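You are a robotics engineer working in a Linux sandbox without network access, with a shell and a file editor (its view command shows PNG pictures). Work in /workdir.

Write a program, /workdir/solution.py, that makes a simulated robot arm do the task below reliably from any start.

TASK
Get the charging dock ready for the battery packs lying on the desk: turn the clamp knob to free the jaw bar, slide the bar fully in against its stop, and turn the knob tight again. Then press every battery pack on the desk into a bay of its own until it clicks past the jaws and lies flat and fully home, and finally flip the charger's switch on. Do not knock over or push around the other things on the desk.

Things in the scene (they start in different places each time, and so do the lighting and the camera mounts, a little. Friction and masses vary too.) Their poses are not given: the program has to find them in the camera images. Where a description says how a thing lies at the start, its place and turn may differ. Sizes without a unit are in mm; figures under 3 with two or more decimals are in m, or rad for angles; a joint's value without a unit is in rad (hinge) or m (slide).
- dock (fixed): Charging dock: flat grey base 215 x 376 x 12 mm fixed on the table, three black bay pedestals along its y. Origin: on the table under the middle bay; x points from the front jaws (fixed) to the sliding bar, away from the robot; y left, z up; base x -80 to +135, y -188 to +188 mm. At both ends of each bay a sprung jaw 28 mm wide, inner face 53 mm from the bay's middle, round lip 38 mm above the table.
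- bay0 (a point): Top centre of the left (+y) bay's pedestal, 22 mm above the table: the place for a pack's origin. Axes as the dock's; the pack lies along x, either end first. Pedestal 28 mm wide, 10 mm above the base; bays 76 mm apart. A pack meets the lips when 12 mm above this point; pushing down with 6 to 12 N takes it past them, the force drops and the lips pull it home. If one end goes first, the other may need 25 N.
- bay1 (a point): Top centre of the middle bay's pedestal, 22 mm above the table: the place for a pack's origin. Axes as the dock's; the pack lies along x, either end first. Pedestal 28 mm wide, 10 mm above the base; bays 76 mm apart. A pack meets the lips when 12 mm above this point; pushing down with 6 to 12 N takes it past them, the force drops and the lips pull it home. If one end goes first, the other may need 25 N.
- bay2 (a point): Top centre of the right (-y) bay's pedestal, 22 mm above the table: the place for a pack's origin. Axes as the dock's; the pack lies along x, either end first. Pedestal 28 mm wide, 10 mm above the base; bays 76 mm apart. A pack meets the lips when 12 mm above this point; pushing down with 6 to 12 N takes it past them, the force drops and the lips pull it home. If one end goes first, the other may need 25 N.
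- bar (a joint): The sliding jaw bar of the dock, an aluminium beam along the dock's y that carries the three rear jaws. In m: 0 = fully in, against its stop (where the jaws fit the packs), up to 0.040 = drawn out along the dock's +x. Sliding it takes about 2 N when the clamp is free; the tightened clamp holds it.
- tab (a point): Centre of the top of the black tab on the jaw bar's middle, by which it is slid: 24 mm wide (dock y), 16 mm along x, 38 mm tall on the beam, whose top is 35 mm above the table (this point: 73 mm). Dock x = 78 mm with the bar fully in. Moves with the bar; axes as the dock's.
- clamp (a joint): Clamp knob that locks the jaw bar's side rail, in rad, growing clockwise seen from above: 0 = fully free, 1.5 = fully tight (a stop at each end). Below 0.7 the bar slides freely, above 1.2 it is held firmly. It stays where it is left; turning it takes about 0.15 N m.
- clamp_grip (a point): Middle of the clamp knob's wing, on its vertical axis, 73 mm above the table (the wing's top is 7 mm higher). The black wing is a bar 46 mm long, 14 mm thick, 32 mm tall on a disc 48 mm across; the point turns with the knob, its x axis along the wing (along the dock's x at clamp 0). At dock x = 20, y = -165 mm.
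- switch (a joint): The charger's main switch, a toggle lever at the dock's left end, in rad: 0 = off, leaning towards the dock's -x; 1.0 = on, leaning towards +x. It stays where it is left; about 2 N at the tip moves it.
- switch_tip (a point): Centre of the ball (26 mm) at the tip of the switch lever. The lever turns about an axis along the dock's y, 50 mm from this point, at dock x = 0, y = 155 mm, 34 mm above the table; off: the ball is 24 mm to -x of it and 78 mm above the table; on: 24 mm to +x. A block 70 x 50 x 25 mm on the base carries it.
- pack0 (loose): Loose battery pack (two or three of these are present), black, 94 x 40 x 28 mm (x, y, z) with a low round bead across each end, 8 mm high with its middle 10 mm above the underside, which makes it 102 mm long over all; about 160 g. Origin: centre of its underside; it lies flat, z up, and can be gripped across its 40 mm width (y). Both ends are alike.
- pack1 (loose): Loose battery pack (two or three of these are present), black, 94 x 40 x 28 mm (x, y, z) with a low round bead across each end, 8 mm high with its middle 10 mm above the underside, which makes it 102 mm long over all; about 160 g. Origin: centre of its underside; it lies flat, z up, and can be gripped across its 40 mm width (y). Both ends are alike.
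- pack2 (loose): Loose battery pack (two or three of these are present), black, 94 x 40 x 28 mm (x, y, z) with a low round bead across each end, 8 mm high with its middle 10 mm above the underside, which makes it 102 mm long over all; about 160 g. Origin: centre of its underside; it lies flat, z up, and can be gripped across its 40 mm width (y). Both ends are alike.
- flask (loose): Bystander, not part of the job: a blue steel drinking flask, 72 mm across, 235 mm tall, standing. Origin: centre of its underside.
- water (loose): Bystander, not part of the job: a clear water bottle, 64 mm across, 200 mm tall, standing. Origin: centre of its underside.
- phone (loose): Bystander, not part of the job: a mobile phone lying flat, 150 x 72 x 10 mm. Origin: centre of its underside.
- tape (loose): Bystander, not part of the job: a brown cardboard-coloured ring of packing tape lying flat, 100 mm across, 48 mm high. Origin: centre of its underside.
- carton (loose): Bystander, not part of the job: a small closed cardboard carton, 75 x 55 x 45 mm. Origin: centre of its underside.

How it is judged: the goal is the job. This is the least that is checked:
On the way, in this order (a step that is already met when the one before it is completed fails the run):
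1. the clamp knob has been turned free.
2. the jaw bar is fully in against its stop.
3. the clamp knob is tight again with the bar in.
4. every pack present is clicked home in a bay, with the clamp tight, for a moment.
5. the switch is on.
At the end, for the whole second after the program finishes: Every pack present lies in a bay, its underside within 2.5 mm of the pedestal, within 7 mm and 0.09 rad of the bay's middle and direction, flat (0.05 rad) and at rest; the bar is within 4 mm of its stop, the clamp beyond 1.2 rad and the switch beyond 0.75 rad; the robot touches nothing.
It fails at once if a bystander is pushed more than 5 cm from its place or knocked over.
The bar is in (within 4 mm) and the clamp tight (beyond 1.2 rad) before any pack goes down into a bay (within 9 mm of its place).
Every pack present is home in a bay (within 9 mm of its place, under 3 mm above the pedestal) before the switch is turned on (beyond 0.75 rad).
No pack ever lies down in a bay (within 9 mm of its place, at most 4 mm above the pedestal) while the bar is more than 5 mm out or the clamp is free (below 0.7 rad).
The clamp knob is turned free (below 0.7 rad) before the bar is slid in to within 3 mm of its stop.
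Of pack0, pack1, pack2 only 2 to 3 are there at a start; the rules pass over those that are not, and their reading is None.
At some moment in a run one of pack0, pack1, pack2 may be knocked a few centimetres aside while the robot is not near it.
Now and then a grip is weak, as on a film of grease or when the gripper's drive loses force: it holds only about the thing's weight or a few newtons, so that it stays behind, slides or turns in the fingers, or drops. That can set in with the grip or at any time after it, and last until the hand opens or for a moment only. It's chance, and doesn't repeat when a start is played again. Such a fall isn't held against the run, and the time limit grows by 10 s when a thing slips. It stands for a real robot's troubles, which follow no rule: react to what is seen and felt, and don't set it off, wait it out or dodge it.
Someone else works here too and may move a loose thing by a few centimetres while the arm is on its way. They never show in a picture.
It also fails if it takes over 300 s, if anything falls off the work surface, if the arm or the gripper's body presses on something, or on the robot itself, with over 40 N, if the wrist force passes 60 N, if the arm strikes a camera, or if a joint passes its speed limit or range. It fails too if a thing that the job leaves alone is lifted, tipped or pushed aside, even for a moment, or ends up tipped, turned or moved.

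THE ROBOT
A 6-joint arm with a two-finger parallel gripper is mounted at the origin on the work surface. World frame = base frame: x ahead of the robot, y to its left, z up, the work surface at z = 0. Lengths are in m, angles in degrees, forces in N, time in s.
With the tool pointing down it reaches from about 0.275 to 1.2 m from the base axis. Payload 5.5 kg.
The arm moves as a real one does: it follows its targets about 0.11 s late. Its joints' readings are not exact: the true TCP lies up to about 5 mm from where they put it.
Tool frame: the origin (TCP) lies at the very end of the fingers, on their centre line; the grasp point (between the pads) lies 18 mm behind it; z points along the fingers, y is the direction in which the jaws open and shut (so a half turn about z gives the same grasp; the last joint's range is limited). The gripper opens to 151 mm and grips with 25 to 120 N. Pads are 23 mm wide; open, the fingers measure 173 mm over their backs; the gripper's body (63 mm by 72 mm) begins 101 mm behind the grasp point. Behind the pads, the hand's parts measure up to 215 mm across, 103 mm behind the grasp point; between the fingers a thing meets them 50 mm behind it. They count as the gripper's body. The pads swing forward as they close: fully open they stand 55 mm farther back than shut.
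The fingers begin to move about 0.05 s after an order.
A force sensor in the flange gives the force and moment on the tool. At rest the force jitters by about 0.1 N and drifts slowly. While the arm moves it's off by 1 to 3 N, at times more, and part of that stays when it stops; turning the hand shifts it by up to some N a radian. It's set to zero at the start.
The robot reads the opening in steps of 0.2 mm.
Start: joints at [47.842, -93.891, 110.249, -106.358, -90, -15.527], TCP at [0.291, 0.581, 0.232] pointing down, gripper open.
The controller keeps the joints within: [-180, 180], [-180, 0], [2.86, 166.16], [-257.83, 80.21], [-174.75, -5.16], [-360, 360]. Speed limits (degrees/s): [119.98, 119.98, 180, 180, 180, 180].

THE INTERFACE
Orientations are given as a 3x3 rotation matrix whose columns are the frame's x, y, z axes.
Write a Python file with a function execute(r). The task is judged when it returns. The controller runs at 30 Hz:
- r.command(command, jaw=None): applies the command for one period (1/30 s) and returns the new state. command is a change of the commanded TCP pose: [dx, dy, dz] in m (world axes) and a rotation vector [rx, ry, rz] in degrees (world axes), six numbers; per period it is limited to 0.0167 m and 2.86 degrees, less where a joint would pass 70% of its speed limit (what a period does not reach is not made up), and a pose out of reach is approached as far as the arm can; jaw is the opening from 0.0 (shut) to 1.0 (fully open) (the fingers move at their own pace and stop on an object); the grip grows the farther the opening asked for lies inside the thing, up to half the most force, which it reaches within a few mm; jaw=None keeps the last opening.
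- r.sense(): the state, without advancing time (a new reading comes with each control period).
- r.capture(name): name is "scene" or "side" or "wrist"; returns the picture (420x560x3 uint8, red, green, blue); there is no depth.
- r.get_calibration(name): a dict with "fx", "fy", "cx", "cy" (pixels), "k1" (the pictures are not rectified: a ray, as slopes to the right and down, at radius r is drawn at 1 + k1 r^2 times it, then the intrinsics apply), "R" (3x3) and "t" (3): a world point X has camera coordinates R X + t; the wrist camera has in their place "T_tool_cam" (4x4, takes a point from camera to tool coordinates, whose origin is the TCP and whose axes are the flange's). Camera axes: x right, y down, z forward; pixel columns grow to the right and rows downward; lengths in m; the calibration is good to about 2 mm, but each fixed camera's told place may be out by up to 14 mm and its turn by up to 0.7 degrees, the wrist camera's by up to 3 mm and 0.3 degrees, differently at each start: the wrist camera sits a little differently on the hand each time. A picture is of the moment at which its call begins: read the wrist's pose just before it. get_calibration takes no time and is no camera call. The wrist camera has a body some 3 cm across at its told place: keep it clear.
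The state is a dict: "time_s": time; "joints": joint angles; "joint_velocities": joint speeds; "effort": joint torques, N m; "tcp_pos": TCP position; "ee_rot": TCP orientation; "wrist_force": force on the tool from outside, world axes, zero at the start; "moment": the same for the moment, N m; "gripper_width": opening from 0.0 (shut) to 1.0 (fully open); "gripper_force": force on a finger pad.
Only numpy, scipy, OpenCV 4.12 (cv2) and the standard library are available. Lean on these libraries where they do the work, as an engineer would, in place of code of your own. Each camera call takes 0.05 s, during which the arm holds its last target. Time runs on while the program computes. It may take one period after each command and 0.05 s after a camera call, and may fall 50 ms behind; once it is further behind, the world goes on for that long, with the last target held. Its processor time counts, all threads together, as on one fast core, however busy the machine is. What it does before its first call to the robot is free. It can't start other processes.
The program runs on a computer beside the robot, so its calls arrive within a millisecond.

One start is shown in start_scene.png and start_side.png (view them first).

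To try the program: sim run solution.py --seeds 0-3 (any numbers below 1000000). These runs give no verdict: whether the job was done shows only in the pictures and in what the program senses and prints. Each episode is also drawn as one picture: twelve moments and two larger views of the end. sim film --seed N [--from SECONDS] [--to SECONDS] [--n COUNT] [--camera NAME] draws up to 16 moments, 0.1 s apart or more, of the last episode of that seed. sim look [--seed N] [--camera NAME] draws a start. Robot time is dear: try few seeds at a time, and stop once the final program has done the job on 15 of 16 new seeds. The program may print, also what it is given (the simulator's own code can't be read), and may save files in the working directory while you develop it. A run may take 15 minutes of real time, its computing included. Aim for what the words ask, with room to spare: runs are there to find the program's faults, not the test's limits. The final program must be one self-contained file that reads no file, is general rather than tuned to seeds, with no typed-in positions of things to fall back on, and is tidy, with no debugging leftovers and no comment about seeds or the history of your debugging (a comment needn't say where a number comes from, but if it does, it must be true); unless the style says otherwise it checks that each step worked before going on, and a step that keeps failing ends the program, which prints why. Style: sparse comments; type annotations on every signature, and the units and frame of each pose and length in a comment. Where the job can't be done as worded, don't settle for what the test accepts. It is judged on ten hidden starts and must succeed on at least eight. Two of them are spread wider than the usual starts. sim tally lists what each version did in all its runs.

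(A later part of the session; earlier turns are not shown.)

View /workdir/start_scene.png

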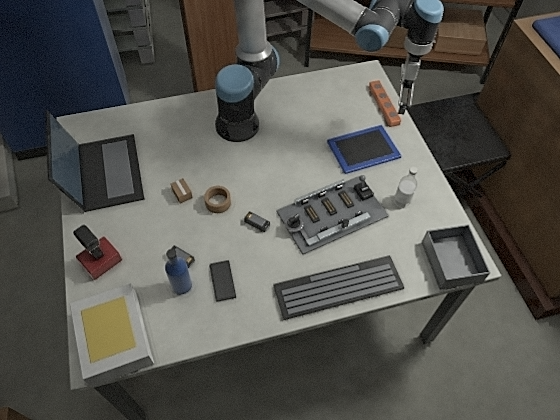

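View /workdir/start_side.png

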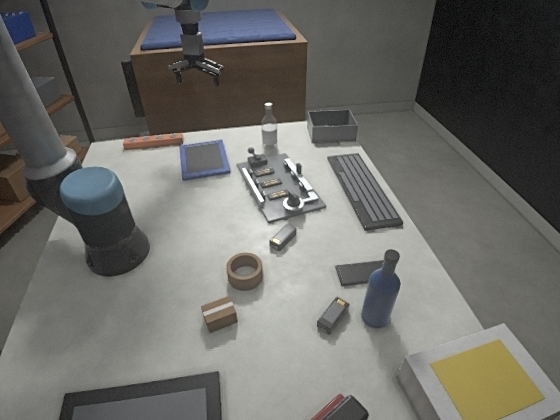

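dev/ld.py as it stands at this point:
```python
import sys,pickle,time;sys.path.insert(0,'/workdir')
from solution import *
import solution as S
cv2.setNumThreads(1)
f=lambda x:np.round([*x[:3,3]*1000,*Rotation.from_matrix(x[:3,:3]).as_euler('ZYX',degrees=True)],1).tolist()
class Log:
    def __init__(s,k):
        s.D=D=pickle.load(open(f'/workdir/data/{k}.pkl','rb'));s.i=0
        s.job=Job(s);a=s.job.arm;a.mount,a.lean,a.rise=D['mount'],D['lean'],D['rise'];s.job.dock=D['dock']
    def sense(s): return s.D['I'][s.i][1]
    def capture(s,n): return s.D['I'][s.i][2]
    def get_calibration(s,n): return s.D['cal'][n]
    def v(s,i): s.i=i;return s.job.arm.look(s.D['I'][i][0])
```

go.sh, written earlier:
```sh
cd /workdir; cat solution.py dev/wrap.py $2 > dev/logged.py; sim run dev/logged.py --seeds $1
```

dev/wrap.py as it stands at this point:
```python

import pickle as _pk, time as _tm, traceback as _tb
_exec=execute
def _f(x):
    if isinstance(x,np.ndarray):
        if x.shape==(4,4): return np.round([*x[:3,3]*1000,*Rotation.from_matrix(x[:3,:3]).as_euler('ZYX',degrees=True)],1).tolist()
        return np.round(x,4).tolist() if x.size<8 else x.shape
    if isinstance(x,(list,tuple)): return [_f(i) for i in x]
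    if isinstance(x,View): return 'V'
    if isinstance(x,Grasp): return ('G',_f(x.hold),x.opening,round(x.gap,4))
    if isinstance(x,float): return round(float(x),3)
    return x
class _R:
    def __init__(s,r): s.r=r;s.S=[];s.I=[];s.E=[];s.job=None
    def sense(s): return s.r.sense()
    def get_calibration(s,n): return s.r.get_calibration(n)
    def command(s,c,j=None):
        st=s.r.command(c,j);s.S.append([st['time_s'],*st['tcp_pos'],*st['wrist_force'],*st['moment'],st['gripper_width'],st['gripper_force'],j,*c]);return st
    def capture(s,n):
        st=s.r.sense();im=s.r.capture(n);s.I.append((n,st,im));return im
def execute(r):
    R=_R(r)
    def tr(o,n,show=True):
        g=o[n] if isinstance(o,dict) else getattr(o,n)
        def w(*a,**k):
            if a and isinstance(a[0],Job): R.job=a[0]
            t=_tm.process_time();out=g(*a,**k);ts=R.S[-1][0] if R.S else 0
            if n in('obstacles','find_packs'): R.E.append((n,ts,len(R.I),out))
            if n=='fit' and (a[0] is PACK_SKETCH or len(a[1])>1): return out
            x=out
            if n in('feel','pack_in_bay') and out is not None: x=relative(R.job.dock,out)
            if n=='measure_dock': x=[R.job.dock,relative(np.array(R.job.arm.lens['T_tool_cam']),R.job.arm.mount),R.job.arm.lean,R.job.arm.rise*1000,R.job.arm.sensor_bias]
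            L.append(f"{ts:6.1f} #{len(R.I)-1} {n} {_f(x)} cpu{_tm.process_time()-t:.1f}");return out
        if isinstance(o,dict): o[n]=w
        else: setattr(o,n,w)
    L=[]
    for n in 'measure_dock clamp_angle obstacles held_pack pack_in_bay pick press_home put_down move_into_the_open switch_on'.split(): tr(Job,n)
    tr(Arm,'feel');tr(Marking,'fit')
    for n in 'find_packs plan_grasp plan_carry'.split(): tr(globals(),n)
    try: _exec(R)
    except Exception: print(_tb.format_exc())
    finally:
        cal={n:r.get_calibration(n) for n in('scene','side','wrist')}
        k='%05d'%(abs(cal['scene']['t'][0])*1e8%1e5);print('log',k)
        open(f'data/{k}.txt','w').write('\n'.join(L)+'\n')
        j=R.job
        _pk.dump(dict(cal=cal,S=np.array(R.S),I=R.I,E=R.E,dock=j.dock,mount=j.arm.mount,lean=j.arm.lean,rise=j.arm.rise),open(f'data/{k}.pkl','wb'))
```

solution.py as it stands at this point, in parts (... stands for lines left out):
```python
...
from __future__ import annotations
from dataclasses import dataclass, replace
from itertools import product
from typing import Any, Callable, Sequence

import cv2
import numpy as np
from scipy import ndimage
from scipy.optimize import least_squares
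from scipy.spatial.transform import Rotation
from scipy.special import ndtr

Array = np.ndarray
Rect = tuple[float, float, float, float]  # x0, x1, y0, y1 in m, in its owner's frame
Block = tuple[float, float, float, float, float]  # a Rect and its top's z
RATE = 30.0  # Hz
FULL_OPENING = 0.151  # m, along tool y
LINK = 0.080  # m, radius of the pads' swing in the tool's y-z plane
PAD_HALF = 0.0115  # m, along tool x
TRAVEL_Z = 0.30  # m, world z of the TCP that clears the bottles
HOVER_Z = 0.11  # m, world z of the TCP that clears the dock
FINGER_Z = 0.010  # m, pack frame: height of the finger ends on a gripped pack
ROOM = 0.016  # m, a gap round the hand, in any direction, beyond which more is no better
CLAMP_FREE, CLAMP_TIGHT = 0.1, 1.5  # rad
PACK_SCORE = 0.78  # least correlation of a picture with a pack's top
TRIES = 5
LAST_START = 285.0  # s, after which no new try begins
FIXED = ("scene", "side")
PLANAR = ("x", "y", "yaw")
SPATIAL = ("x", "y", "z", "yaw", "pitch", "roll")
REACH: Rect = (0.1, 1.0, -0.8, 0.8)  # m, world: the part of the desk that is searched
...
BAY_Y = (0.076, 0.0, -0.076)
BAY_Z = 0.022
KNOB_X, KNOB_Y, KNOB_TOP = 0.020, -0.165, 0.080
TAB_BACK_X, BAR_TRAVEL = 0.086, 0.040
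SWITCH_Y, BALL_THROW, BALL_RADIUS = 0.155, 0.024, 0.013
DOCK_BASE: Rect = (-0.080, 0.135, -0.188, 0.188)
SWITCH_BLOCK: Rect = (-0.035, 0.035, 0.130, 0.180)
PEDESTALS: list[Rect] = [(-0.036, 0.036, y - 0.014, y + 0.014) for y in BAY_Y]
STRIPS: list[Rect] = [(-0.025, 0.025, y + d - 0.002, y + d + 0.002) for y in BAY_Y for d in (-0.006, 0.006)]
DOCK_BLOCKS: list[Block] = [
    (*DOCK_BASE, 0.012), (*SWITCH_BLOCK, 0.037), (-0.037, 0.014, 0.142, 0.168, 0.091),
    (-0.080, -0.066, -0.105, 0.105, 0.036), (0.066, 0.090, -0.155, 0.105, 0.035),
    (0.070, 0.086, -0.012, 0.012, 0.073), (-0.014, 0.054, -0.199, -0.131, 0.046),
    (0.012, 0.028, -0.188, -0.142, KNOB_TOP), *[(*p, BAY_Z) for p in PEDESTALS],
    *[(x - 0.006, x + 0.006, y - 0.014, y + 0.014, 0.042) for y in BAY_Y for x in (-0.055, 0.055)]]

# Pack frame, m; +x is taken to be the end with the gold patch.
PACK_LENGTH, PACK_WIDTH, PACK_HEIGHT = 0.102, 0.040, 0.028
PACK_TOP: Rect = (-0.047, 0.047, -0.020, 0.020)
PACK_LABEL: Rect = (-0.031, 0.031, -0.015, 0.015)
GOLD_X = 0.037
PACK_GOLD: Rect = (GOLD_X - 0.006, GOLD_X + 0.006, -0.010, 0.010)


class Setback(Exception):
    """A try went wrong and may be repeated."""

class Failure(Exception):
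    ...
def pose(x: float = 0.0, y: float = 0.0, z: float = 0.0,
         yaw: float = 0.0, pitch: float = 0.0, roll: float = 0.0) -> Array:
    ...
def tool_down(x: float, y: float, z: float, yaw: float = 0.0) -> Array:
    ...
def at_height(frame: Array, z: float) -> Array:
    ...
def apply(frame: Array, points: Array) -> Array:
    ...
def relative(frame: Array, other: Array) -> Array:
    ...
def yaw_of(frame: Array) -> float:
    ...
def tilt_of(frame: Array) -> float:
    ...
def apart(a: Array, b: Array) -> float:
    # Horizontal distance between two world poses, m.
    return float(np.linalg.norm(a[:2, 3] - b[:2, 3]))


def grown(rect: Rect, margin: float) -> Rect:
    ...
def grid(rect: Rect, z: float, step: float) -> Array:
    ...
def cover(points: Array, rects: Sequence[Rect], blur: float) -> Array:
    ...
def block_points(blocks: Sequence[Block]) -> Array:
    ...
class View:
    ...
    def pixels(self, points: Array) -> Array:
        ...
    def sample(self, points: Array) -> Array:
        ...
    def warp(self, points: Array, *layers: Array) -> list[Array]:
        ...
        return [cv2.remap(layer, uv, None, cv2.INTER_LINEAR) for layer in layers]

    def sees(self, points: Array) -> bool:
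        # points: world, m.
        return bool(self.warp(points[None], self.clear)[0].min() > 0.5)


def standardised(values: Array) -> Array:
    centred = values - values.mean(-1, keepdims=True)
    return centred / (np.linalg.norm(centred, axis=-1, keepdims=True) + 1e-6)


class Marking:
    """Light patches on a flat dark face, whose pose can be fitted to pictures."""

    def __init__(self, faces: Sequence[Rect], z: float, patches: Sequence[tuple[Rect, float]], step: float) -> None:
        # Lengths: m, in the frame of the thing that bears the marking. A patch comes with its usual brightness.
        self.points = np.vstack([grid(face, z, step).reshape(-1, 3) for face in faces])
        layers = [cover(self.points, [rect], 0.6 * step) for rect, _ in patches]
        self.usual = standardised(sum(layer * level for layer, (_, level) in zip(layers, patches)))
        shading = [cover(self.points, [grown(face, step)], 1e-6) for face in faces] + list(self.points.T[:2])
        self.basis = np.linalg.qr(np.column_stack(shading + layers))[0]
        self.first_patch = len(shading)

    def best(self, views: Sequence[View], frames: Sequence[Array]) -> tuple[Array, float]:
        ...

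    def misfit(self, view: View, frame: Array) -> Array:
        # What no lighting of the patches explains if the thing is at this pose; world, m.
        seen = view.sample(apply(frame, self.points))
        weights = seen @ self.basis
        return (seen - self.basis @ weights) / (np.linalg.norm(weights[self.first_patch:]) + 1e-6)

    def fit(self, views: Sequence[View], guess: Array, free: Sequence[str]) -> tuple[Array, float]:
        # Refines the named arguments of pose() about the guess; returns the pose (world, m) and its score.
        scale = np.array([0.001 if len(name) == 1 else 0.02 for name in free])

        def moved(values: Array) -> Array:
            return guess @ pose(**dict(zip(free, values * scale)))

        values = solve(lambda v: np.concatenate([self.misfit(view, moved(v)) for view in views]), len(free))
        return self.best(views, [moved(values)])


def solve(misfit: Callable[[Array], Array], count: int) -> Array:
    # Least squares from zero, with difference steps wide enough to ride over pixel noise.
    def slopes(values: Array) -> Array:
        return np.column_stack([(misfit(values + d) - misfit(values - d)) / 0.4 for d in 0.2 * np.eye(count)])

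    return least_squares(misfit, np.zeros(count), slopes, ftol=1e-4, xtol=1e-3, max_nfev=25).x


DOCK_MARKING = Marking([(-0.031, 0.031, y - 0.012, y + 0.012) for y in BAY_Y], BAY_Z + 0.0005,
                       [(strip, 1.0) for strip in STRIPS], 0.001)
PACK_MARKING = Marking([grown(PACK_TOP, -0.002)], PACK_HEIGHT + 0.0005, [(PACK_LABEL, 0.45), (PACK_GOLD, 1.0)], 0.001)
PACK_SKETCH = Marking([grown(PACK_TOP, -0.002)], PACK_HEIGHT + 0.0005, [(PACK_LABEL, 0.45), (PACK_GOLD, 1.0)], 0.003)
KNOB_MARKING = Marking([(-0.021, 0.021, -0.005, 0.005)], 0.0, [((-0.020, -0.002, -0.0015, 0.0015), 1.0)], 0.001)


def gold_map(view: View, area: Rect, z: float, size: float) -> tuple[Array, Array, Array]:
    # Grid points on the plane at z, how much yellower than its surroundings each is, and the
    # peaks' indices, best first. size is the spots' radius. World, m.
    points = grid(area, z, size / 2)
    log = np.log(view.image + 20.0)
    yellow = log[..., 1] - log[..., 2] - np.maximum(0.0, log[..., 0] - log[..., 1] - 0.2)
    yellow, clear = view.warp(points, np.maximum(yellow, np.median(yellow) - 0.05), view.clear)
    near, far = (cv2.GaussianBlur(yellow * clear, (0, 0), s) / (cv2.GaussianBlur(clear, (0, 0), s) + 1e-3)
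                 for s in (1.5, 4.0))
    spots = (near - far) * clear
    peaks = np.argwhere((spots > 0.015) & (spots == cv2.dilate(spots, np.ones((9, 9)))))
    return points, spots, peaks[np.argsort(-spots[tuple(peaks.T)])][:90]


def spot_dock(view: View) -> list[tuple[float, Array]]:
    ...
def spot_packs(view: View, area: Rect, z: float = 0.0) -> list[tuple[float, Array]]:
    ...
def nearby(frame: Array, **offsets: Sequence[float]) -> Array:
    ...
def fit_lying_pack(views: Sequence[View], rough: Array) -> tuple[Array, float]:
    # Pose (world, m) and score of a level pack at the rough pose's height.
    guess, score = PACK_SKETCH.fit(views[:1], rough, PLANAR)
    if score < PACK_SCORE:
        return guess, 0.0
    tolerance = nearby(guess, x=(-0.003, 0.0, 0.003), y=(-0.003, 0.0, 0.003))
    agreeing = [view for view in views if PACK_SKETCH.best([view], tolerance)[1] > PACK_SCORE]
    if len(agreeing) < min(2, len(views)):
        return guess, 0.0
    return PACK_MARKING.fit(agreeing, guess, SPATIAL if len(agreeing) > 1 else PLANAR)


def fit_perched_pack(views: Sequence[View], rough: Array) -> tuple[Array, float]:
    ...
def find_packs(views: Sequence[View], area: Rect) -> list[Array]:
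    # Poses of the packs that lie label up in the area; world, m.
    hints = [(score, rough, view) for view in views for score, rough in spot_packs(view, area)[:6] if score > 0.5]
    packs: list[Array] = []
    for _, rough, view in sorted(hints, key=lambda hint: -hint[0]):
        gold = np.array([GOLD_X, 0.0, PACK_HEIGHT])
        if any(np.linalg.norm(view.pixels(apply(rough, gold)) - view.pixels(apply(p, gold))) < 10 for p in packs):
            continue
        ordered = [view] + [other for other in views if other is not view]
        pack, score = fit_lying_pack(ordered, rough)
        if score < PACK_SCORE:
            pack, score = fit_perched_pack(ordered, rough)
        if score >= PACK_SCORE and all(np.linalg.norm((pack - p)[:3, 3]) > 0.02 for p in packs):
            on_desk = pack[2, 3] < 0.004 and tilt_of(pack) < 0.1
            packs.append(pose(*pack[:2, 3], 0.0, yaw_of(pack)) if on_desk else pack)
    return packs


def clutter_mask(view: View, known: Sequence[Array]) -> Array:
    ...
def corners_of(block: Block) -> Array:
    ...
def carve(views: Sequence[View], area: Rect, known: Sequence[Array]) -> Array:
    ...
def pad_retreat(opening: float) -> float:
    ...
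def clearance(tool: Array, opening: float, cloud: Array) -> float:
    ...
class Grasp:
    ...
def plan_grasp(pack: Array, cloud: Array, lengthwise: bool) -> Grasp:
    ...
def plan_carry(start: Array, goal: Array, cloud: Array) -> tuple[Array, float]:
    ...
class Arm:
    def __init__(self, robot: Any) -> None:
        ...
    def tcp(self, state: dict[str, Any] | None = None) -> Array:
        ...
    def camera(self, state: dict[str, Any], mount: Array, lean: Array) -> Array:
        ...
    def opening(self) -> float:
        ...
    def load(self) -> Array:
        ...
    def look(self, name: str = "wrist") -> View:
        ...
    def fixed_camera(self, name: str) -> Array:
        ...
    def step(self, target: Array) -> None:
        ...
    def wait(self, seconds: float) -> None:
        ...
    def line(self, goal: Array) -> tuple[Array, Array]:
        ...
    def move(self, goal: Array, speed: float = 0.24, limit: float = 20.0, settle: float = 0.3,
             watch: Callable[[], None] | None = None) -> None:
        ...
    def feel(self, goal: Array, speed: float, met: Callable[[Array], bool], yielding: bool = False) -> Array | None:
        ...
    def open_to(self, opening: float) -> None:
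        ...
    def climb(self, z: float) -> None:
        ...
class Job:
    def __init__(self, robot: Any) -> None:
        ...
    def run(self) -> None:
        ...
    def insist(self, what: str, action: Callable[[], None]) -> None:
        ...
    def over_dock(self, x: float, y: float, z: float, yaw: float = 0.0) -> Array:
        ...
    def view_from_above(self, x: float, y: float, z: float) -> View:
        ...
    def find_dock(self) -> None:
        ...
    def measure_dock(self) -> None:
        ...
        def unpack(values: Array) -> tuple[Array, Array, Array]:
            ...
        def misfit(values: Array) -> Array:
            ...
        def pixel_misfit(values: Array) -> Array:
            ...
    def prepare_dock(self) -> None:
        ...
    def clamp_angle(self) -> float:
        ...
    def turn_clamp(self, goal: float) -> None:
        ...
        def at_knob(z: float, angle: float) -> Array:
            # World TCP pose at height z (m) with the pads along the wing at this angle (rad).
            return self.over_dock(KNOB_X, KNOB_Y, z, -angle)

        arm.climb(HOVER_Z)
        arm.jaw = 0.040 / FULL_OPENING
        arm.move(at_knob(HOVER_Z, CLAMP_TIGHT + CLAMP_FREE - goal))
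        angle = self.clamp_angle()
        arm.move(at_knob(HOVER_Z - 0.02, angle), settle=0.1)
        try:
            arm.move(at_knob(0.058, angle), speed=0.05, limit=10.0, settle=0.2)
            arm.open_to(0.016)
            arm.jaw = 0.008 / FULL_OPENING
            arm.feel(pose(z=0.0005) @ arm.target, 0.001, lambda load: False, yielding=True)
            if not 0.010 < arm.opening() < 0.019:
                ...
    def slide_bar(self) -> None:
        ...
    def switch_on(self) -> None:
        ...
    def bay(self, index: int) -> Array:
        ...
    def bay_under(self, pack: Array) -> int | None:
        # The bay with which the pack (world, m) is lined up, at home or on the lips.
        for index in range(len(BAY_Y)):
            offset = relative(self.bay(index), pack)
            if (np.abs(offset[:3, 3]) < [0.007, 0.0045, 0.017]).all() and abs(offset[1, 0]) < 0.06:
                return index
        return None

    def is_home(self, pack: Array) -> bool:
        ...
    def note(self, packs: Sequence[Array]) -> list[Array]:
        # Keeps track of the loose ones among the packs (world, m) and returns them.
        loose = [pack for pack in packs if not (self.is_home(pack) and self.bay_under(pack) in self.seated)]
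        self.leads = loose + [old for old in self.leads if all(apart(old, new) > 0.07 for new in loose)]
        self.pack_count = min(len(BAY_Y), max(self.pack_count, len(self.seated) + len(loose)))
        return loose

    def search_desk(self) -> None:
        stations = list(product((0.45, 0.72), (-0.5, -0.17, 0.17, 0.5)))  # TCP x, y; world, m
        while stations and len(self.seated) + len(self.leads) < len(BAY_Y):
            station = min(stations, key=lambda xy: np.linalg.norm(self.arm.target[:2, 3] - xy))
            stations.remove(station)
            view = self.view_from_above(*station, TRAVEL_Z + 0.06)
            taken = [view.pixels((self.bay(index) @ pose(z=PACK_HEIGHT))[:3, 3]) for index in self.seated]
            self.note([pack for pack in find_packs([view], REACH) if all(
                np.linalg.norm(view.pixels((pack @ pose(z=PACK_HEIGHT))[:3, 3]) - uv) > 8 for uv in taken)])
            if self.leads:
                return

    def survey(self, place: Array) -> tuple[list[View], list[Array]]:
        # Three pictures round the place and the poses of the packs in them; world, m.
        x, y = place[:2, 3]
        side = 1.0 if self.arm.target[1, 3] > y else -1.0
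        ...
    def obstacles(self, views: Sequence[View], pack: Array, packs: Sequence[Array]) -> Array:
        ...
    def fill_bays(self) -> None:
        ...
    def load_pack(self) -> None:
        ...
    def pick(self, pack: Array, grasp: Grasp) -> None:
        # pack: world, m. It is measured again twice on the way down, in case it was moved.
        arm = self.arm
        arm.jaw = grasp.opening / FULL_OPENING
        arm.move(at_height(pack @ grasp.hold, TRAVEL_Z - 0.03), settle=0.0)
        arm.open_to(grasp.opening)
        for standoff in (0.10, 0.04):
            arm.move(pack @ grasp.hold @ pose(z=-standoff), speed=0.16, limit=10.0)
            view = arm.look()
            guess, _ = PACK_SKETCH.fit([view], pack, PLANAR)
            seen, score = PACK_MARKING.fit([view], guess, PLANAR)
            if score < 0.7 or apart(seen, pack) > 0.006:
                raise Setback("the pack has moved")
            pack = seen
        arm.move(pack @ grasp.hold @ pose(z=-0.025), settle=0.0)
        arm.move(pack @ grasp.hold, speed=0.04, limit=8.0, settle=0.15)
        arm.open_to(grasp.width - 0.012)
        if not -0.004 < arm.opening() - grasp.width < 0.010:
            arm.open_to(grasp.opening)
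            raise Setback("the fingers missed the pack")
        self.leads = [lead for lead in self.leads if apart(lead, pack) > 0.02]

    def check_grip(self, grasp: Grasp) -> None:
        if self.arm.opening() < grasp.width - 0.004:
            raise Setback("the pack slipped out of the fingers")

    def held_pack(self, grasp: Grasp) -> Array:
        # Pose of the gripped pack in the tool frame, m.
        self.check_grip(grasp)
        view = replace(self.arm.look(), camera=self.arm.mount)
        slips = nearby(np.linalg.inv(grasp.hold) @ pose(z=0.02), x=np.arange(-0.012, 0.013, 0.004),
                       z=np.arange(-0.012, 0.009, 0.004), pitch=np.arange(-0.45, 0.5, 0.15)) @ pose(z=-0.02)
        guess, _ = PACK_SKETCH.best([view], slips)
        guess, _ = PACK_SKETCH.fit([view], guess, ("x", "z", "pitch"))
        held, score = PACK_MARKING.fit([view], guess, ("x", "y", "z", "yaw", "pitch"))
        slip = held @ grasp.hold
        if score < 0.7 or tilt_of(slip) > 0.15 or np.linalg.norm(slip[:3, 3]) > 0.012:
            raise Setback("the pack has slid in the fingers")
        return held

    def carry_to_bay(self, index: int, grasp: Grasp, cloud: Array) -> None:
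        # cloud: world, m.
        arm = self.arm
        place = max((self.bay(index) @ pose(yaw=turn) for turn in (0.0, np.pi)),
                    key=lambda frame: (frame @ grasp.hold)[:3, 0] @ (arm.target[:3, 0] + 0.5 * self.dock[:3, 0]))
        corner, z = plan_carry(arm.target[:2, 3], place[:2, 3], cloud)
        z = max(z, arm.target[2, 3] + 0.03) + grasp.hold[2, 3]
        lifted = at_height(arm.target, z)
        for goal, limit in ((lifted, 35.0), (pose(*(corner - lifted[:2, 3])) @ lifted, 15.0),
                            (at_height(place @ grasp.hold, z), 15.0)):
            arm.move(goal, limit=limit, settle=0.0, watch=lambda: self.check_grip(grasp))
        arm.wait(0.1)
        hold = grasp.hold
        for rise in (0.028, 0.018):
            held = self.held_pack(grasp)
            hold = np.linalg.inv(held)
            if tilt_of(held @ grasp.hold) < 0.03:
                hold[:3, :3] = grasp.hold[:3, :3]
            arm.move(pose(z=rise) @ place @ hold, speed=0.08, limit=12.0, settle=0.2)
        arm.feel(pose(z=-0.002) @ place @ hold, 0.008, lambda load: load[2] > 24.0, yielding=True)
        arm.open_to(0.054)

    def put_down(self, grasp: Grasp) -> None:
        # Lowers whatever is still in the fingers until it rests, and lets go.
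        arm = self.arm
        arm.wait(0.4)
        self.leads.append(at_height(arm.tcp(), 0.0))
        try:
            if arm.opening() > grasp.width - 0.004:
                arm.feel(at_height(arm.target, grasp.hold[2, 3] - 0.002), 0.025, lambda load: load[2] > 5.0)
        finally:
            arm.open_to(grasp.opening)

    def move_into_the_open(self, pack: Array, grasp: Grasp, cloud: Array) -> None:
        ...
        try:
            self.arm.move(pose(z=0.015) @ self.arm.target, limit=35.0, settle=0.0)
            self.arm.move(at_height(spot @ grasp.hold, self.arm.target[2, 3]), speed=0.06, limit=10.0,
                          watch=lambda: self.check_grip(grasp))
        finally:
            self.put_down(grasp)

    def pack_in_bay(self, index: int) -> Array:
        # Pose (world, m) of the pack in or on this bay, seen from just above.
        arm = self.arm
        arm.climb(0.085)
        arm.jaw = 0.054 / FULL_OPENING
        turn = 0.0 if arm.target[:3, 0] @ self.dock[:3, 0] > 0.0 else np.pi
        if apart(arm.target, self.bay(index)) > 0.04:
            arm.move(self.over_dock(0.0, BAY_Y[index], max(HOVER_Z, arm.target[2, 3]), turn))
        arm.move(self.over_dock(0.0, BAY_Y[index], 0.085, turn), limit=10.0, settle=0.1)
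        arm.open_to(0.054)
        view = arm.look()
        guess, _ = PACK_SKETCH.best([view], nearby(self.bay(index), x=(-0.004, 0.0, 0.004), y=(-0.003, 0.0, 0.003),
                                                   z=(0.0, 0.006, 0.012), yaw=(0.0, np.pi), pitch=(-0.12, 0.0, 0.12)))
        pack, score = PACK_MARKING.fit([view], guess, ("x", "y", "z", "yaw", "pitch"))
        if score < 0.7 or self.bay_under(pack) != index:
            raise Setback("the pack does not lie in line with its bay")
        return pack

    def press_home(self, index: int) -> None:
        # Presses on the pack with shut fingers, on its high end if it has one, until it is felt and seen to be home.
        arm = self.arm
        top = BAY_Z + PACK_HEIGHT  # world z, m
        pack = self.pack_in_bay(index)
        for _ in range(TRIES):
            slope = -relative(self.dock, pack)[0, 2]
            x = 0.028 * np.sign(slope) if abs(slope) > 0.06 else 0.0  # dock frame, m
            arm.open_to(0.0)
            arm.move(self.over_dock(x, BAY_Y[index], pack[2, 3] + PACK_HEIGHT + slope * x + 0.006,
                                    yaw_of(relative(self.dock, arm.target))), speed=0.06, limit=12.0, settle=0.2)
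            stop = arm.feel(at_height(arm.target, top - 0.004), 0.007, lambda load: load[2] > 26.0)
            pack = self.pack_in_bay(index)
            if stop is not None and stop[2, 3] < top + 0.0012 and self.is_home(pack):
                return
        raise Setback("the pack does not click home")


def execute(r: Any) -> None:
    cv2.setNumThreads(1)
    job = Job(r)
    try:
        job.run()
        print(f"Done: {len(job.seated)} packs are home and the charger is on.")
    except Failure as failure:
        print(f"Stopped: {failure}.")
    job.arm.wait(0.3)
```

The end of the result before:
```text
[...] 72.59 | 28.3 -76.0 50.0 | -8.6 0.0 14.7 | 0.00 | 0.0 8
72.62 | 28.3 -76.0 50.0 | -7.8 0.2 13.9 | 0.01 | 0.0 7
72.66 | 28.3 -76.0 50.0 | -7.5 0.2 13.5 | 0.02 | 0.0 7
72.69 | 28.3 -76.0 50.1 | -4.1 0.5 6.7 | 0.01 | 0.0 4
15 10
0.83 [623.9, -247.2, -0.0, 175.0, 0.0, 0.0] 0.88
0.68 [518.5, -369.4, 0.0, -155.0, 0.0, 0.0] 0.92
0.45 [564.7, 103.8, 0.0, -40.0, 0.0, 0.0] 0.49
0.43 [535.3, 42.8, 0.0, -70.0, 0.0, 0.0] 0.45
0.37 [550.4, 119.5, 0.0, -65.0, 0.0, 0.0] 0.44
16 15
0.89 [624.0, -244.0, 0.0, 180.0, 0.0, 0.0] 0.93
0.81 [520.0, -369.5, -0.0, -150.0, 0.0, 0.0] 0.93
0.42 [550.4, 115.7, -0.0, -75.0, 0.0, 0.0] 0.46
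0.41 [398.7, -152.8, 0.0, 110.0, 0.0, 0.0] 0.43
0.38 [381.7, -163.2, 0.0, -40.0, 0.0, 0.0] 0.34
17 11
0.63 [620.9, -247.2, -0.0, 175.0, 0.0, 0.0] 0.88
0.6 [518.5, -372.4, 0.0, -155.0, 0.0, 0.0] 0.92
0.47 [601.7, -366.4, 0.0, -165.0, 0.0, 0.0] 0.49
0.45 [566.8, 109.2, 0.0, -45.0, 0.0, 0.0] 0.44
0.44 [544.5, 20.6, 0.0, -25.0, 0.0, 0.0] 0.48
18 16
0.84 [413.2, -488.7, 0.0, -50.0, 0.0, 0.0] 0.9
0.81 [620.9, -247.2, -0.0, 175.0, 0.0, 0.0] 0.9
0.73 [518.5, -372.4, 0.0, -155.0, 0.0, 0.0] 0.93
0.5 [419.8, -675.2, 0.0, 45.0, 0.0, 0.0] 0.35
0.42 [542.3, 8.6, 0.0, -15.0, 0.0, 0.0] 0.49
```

```bash
cd /workdir; python3 - <<'E'
s=open('solution.py').read()
a=s.index("        self.points = np.vstack([grid(face");b=s.index("    def fit(self, views")
s=s[:a]+'''        grids = [grid(face, z, step) for face in faces]
        self.points = np.vstack([points.reshape(-1, 3) for points in grids])
        # Slow waves of brightness stand for soft shadows and glare, and are ignored.
        waves = [[dct(np.eye(n), norm="ortho")[:, :1 + int(n * step / shadow)] for n in g.shape[:2]] for g in grids]
        self.shading = block_diag(*[np.kron(*pair) for pair in waves])
        layers = self.detail(np.array([cover(self.points, [rect], 0.6 * step) for rect, _ in patches]))
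        self.usual = standardised(np.array([level for _, level in patches]) @ layers)
        self.basis = np.linalg.qr(layers.T)[0]

    def detail(self, values: Array) -> Array:
        return values - (values @ self.shading) @ self.shading.T

    def best(self, views: Sequence[View], frames: Sequence[Array]) -> tuple[Array, float]:
        # The pose (world, m) that correlates best with the pictures, and that correlation.
        stack = np.asarray(frames)
        points = self.points @ stack[:, :3, :3].transpose(0, 2, 1) + stack[:, None, :3, 3]
        scores = np.mean([standardised(self.detail(view.sample(points))) @ self.usual for view in views], axis=0)
        return stack[scores.argmax()], float(scores.max())

    def misfit(self, view: View, frame: Array) -> Array:
        # What no lighting of the patches explains if the thing is at this pose; world, m.
        seen = self.detail(view.sample(apply(frame, self.points)))
        weights = seen @ self.basis
        return (seen - self.basis @ weights) / (np.linalg.norm(weights) + 1e-6)

'''+s[b:]
s=s.replace("patches: Sequence[tuple[Rect, float]], step: float) -> None:","patches: Sequence[tuple[Rect, float]],\n                 step: float, shadow: float) -> None:")
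s=s.replace("from scipy.optimize","from scipy.fft import dct\nfrom scipy.linalg import block_diag\nfrom scipy.optimize")
a=s.index("DOCK_MARKING =");b=s.index("def gold_map")
s=s[:a]+'''DOCK_MARKING = Marking([(-0.031, 0.031, y - 0.012, y + 0.012) for y in BAY_Y], BAY_Z + 0.0005,
                       [(strip, 1.0) for strip in STRIPS], 0.001, 0.02)
PACK_MARKING, PACK_SKETCH = (Marking([grown(PACK_TOP, -0.002)], PACK_HEIGHT + 0.0005,
                                     [(PACK_LABEL, 0.45), (PACK_GOLD, 1.0)], step, shadow)
                             for step, shadow in ((0.001, 0.013), (0.003, 0.03)))
KNOB_MARKING = Marking([(-0.021, 0.021, -0.005, 0.005)], 0.0, [((-0.020, -0.002, -0.0015, 0.0015), 1.0)], 0.001, 0.03)


'''+s[b:]
open('solution.py','w').write(s)
E
cd dev; OPENBLAS_NUM_THREADS=1 python3 - <<'E'
from ld import *
L=Log('22496');J=L.job
P=pose(.6234,-.2468,0,np.radians(177.7));B=J.bay(2)@pose(yaw=np.pi)
cases=[(L.v(19),P),(L.v(20),P),(L.v(24),B),(L.v(30),B)]+[(replace(L.v(i),camera=J.arm.mount),np.linalg.inv(tool_down(.016,0,.0075,np.pi))) for i in (21,22)]
for sh in (.03,.013,.008):
  for m in (.002,.003):
    M=Marking([grown(PACK_TOP,-m)],.0285,[(PACK_LABEL,.45),(PACK_GOLD,1)],.001,sh);print(sh,m)
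    for v,T in cases:
        g,s=M.fit([v],T,('x','y','z','yaw','pitch'));g2,s2=M.fit([v],T,PLANAR);print('  ',f(relative(T,g)),round(s,2),f(relative(T,g2)),round(s2,2))
o=[]
for v,T in cases:
    g,s=PACK_MARKING.fit([v],T,PLANAR)
    a=v.warp(apply(g,grid((-.055,.055,-.025,.025),.0285,.0002)),v.image)[0][...,::-1].copy()
    for r in (PACK_TOP,PACK_LABEL,PACK_GOLD):
        for x in r[:2]:
            for y in r[2:]: cv2.drawMarker(a,(round((y+.025)*5000),round((x+.055)*5000)),(0,0,255),0,12)
    o.append(a)
cv2.imwrite('m.png',np.hstack(o))
E
```

View /workdir/dev/m.png

```text
0.03 0.002
   [2.7, -0.1, -6.7, 1.2, -0.9, 0.0] 0.91 [0.1, -0.2, 0.0, 0.8, 0.0, 0.0] 0.89
   [-3.6, -0.5, 5.7, 0.5, 5.1, 0.0] 0.83 [-0.0, -0.2, 0.0, 0.7, 0.0, 0.0] 0.81
   [-3.7, -0.1, 7.2, 0.1, 5.3, 0.0] 0.84 [0.7, -0.1, 0.0, -0.1, 0.0, 0.0] 0.82
   [3.3, 0.7, -5.9, 0.3, 0.9, 0.0] 0.91 [1.0, 0.2, 0.0, 0.3, 0.0, 0.0] 0.89
   [-0.9, 0.3, 0.7, -0.0, 2.3, 0.0] 0.86 [-0.3, 0.3, -0.0, 0.1, 0.0, 0.0] 0.85
   [-0.9, 0.3, 0.8, 0.1, 2.2, -0.0] 0.86 [-0.2, 0.3, -0.0, 0.1, 0.0, 0.0] 0.85
0.03 0.003
   [0.6, -0.1, -2.4, 0.2, 1.0, -0.0] 0.95 [0.0, -0.1, 0.0, 0.5, 0.0, 0.0] 0.94
   [0.0, 0.1, -1.2, -0.0, 1.1, 0.0] 0.85 [-0.2, 0.2, 0.0, -0.1, 0.0, 0.0] 0.84
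   [2.5, 0.4, -3.7, 0.2, 0.6, 0.0] 0.92 [0.8, 0.5, 0.0, 0.2, 0.0, 0.0] 0.9
   [2.4, 0.4, -4.2, 0.4, 1.3, 0.0] 0.93 [0.9, 0.1, 0.0, 0.3, 0.0, 0.0] 0.92
   [1.8, 0.7, -3.5, -0.0, -0.1, 0.0] 0.9 [-0.2, 0.8, -0.0, -0.1, 0.0, 0.0] 0.88
   [1.9, 0.7, -3.7, 0.0, -0.2, 0.0] 0.89 [-0.2, 0.8, -0.0, -0.1, 0.0, 0.0] 0.87
0.013 0.002
   [2.3, -0.3, -5.5, 0.4, -0.6, 0.0] 0.87 [0.1, -0.3, 0.0, 0.6, 0.0, 0.0] 0.84
   [-0.9, -0.5, 1.1, -0.0, 2.2, 0.0] 0.83 [-0.1, -0.5, 0.0, -0.0, 0.0, 0.0] 0.82
   [-0.9, 0.0, 2.4, -0.1, 2.8, 0.0] 0.82 [0.8, 0.0, 0.0, -0.1, 0.0, 0.0] 0.8
   [5.4, 0.9, -9.6, 0.1, -0.3, -0.0] 0.85 [1.0, 0.1, 0.0, 0.1, 0.0, 0.0] 0.83
   [0.2, 0.3, -0.9, -0.0, 1.2, 0.0] 0.83 [-0.3, 0.3, -0.0, 0.0, 0.0, 0.0] 0.8
   [0.7, 0.3, -1.7, -0.0, 0.7, 0.0] 0.83 [-0.2, 0.4, -0.0, 0.0, 0.0, 0.0] 0.8
0.013 0.003
   [2.3, -0.1, -4.8, 0.1, -1.2, -0.0] 0.94 [0.2, -0.2, 0.0, 0.4, 0.0, 0.0] 0.92
   [2.1, 0.1, -3.9, -0.1, -1.0, -0.0] 0.9 [0.2, 0.1, 0.0, -0.1, 0.0, 0.0] 0.87
   [3.4, 0.4, -4.6, 0.2, -0.7, 0.0] 0.93 [0.9, 0.5, 0.0, 0.1, 0.0, 0.0] 0.91
   [3.3, 0.4, -5.0, 0.2, 0.4, 0.0] 0.89 [1.2, -0.0, 0.0, 0.1, 0.0, 0.0] 0.88
   [1.7, 0.6, -2.8, -0.0, -0.3, 0.0] 0.9 [-0.0, 0.7, -0.0, -0.0, 0.0, 0.0] 0.88
   [1.8, 0.7, -3.0, -0.0, -0.3, 0.0] 0.9 [-0.0, 0.7, -0.0, -0.0, 0.0, 0.0] 0.88
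0.008 0.002
   [2.6, -0.3, -6.1, 0.2, -1.3, 0.0] 0.83 [-0.1, -0.4, 0.0, 0.3, 0.0, 0.0] 0.8
   [0.6, -0.3, -1.7, 0.0, 0.6, 0.0] 0.81 [-0.2, -0.3, 0.0, -0.1, 0.0, 0.0] 0.79
   [0.4, 0.1, 0.1, 0.0, 1.9, 0.0] 0.79 [0.7, 0.1, 0.0, 0.1, 0.0, 0.0] 0.77
   [3.6, 0.6, -6.4, -0.0, 0.6, -0.0] 0.8 [0.8, 0.1, 0.0, -0.3, 0.0, 0.0] 0.77
   [-0.3, 0.4, -0.2, -0.2, 1.7, 0.0] 0.81 [-0.3, 0.4, -0.0, -0.1, 0.0, 0.0] 0.78
   [-0.1, 0.4, -0.6, -0.1, 1.4, -0.0] 0.81 [-0.3, 0.4, -0.0, -0.1, 0.0, 0.0] 0.78
0.008 0.003
   [2.4, -0.1, -5.3, 0.2, -1.3, 0.0] 0.91 [0.2, -0.2, 0.0, 0.3, 0.0, 0.0] 0.89
   [2.4, 0.0, -4.6, -0.1, -1.3, 0.0] 0.89 [0.1, 0.1, 0.0, -0.2, 0.0, 0.0] 0.86
   [3.3, 0.4, -4.5, 0.1, -0.5, 0.0] 0.91 [0.9, 0.4, 0.0, 0.0, 0.0, 0.0] 0.88
   [5.5, 0.9, -9.7, -0.0, -0.7, -0.0] 0.85 [1.1, 0.1, 0.0, -0.1, 0.0, 0.0] 0.83
   [1.7, 0.6, -3.0, -0.0, -0.3, -0.0] 0.89 [-0.1, 0.6, -0.0, -0.0, 0.0, 0.0] 0.85
   [1.7, 0.6, -3.0, -0.0, -0.2, 0.0] 0.89 [-0.1, 0.7, -0.0, -0.0, 0.0, 0.0] 0.85
[ WARN:0@5.560] global loadsave.cpp:1063 imwrite_ Unsupported depth image for selected encoder is fallbacked to CV_8U.
```

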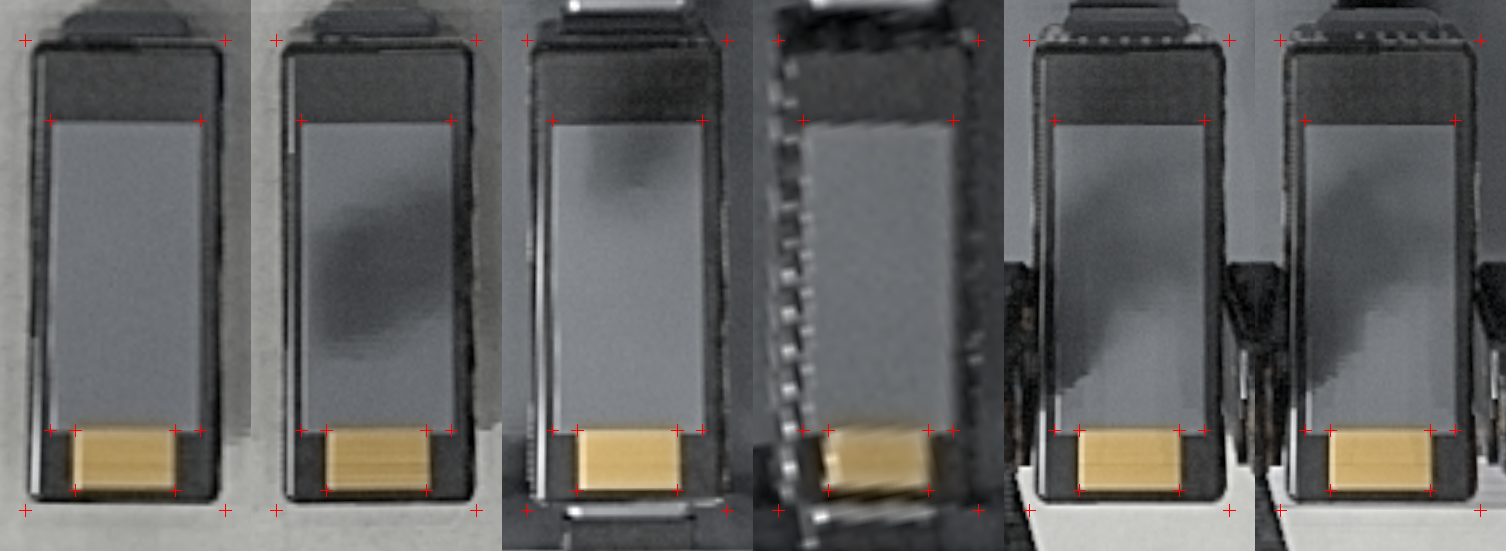

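```bash
cd /workdir; cat > dev/ed.py <<'E'
class Ed:
    def __init__(s): s.s=open('/workdir/solution.py').read()
    def r(s,a,b):
        assert s.s.count(a)==1,(s.s.count(a),a); s.s=s.s.replace(a,b)
    def span(s,a,b,new):
        i=s.s.index(a);j=s.s.index(b,i); s.s=s.s[:i]+new+s.s[j:]
    def save(s): open('/workdir/solution.py','w').write(s.s)
E
cd dev; python3 - <<'E'
from ed import Ed
e=Ed()
e.r("GOLD_X = 0.037","GOLD_X = 0.036")
e.span("PACK_MARKING, PACK_SKETCH =","KNOB_MARKING",'''PACK_MARKING, PACK_SKETCH = (Marking([grown(PACK_TOP, -rim)], PACK_HEIGHT + 0.0003,
                                     [(PACK_LABEL, 0.45), (PACK_GOLD, 1.0)], step, shadow)
                             for rim, step, shadow in ((0.003, 0.001, 0.016), (0.002, 0.003, 0.05)))
''')
e.r("if not 0.010 < arm.opening() < 0.019","if not 0.007 < arm.opening() < 0.018")
e.r("if not -0.004 < arm.opening() - grasp.width < 0.010","if abs(arm.opening() - grasp.width) > 0.006")
e.r("if self.arm.opening() < grasp.width - 0.004","if self.arm.opening() < grasp.width - 0.009")
e.r("if arm.opening() > grasp.width - 0.004","if arm.opening() > grasp.width - 0.009")
e.r('''    if score < PACK_SCORE:
        return guess, 0.0
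''','''    if score < PACK_SCORE - 0.1:
        return guess, 0.0
''')
e.r("tolerance)[1] > PACK_SCORE]","tolerance)[1] > PACK_SCORE - 0.1]")
e.r("PACK_SCORE = 0.78","PACK_SCORE = 0.75")
e.r('''            pack, score = fit_perched_pack(ordered, rough)
''','''            pack, score = fit_perched_pack(ordered, rough)
        if score < PACK_SCORE:
            pack, score = fit_lying_pack([view], rough)
''')
e.span("\n    def sees(","\n\ndef standardised","")
e.span("    def held_pack(","    def carry_to_bay",'''    def held_pack(self, guess: Array) -> Array:
        # Pose of the gripped pack; both in the tool frame, m.
        view = replace(self.arm.look(), camera=self.arm.mount)
        guess, _ = PACK_MARKING.best([view], nearby(guess, x=np.arange(-0.008, 0.009, 0.002)))
        held, score = PACK_MARKING.fit([view], guess, PLANAR)
        if score < 0.65:
            raise Setback("the pack has turned in the fingers")
        return held

''')
e.r('''        corner, z = plan_carry(''','''        gripped = self.held_pack(np.linalg.inv(grasp.hold))
        corner, z = plan_carry(''')
e.span("        hold = grasp.hold\n","        arm.open_to(0.054)",'''        seat = place @ pose(x=-(grasp.hold @ gripped)[0, 3]) @ grasp.hold
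        for rise in (0.028, 0.016):
            self.check_grip(grasp)
            if apart(self.held_pack(gripped), gripped) > 0.0025:
                raise Setback("the pack has slid in the fingers")
            arm.move(pose(z=rise) @ seat, speed=0.07, limit=12.0, settle=0.2)
        arm.feel(pose(z=-0.001) @ seat, 0.008, lambda load: load[2] > 20.0, yielding=True)
''')
e.span("    def pack_in_bay(","\n\ndef execute",'''    def press_home(self, index: int) -> None:
        # Presses on the pack with shut fingers, on its ends too if need be, until its top is felt at home height.
        arm = self.arm
        top, hover = BAY_Z + PACK_HEIGHT, 0.080  # world z, m
        turn = 0.0 if arm.target[:3, 0] @ self.dock[:3, 0] > 0.0 else np.pi

        def press(x: float, force: float) -> float:
            # The world z (m) at which the pack bears the force (N) at dock x (m).
            arm.move(self.over_dock(x, BAY_Y[index], top + 0.019, turn), limit=10.0, settle=0.2)
            if arm.feel(at_height(arm.target, top + 0.004), 0.02, lambda load: load[2] > 3.0) is None:
                arm.wait(0.1)
            stop = arm.feel(at_height(arm.target, top - 0.004), 0.006, lambda load: load[2] > force)
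            arm.climb(top + 0.019)
            return 0.0 if stop is None else stop[2, 3]

        arm.open_to(0.054)
        arm.climb(hover)
        arm.move(self.over_dock(0.0, BAY_Y[index], arm.target[2, 3], turn), settle=0.0)
        arm.move(at_height(arm.target, hover), limit=10.0)
        view = arm.look()
        guess, _ = PACK_SKETCH.best([view], nearby(self.bay(index), x=(-0.004, 0.0, 0.004), y=(-0.003, 0.0, 0.003),
                                                   z=(0.0, 0.006, 0.012), yaw=(0.0, np.pi), pitch=(-0.12, 0.0, 0.12)))
        pack, score = PACK_MARKING.fit([view], guess, PLANAR)
        if score < 0.6 or self.bay_under(pack) != index:
            raise Setback("the pack does not lie in line with its bay")
        arm.open_to(0.0)
        for end in (None, 0.030, -0.030):
            if end is not None:
                press(end, 24.0)
            if abs(press(0.0, 18.0) - top) < 0.0012:
                return
        raise Setback("the pack does not click home")
''')
e.r("< [0.007, 0.0045, 0.017]","< [0.008, 0.0045, 0.017]")
e.r("    # Horizontal distance between two world poses, m.","    # Distance between two poses in their parent frame's x-y plane, m.")
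e.span("    def search_desk(","            view = self.view_from_above(*station",'''    def search_desk(self) -> None:
        # Sweeps the desk until a loose pack shows, starting where the fixed cameras see the likeliest one.
        stations = list(product((0.45, 0.72), (-0.5, -0.17, 0.17, 0.5)))  # TCP x, y; world, m
        hints = [hint for name in FIXED for hint in spot_packs(self.arm.look(name), REACH)
                 if apart(hint[1], self.dock) > 0.17]
        here = max(hints, key=lambda hint: hint[0], default=(0.0, self.arm.target))[1][:2, 3]
        while stations:
            station = min(stations, key=lambda xy: np.linalg.norm(here - xy))
            stations.remove(station)
            here = np.array(station)
''')
e.save()
E
sed -i "s/ held_pack pack_in_bay / held_pack /" wrap.py; cd ..; time sh dev/go.sh 1-4
```

```text
seed 1: ran (94.29 s, 8.51 s of it while the program computed)
  peaks (forces smoothed over 0.04 s; joint_speed as a share of its limit): {'wrist_N': 29.81, 'joint_speed': 0.49}; upsets: ['pack1 knocked at 44.2 s']
  printed:
    49 s, trying to put a pack in its bay: there is no room for the hand at the pack
    75 s, trying to put a pack in its bay: there is no room for the hand at the pack
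    79 s, trying to put a pack in its bay: there is no room for the hand at the pack
    83 s, trying to put a pack in its bay: there is no room for the hand at the pack
    87 s, trying to put a pack in its bay: there is no room for the hand at the pack
    92 s, trying to put a pack in its bay: the pack is not where it was last seen
    Stopped: could not put a pack in its bay: the pack is not where it was last seen.
    log 59832
seed 2: ran (109.29 s, 4.97 s of it while the program computed)
  peaks (forces smoothed over 0.04 s; joint_speed as a share of its limit): {'wrist_N': 37.65, 'joint_speed': 0.48}; upsets: ['pack0 was moved 19 mm at 51.2 s', 'pack2 knocked at 65.9 s']
  printed:
    94 s, trying to put a pack in its bay: there is no room for the hand at the pack
    97 s, trying to put a pack in its bay: there is no room for the hand at the pack
    100 s, trying to put a pack in its bay: there is no room for the hand at the pack
    104 s, trying to put a pack in its bay: there is no room for the hand at the pack
    107 s, trying to put a pack in its bay: there is no room for the hand at the pack
    Stopped: could not put a pack in its bay: there is no room for the hand at the pack.
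    log 90679
seed 3: ran (91.35 s, 6.12 s of it while the program computed)
  peaks (forces smoothed over 0.04 s; joint_speed as a share of its limit): {'wrist_N': 24.84, 'joint_speed': 0.43}; upsets: ['pack0 was moved 25 mm at 4.2 s', 'pack1 knocked at 36.8 s']
  printed:
    71 s, trying to put a pack in its bay: there is no room for the hand at the pack
    75 s, trying to put a pack in its bay: there is no room for the hand at the pack
    79 s, trying to put a pack in its bay: the pack is not where it was last seen
    84 s, trying to put a pack in its bay: there is no room for the hand at the pack
    89 s, trying to put a pack in its bay: the pack is not where it was last seen
    Stopped: could not put a pack in its bay: the pack is not where it was last seen.
    log 93148
seed 4: ran (119.22 s, 4.04 s of it while the program computed)
  peaks (forces smoothed over 0.04 s; joint_speed as a share of its limit): {'wrist_N': 32.51, 'joint_speed': 0.49}
  printed:
    Done: 2 packs are home and the charger is on.
    log 76967
seed 1 drawn, picture: /workdir/pics/film_10_1.png
seed 2 drawn, picture: /workdir/pics/film_10_2.png
seed 3 drawn, picture: /workdir/pics/film_10_3.png
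seed 4 drawn, picture: /workdir/pics/film_10_4.png
4 run

real	3m13.471s
user	0m0.042s
sys	0m0.015s
```

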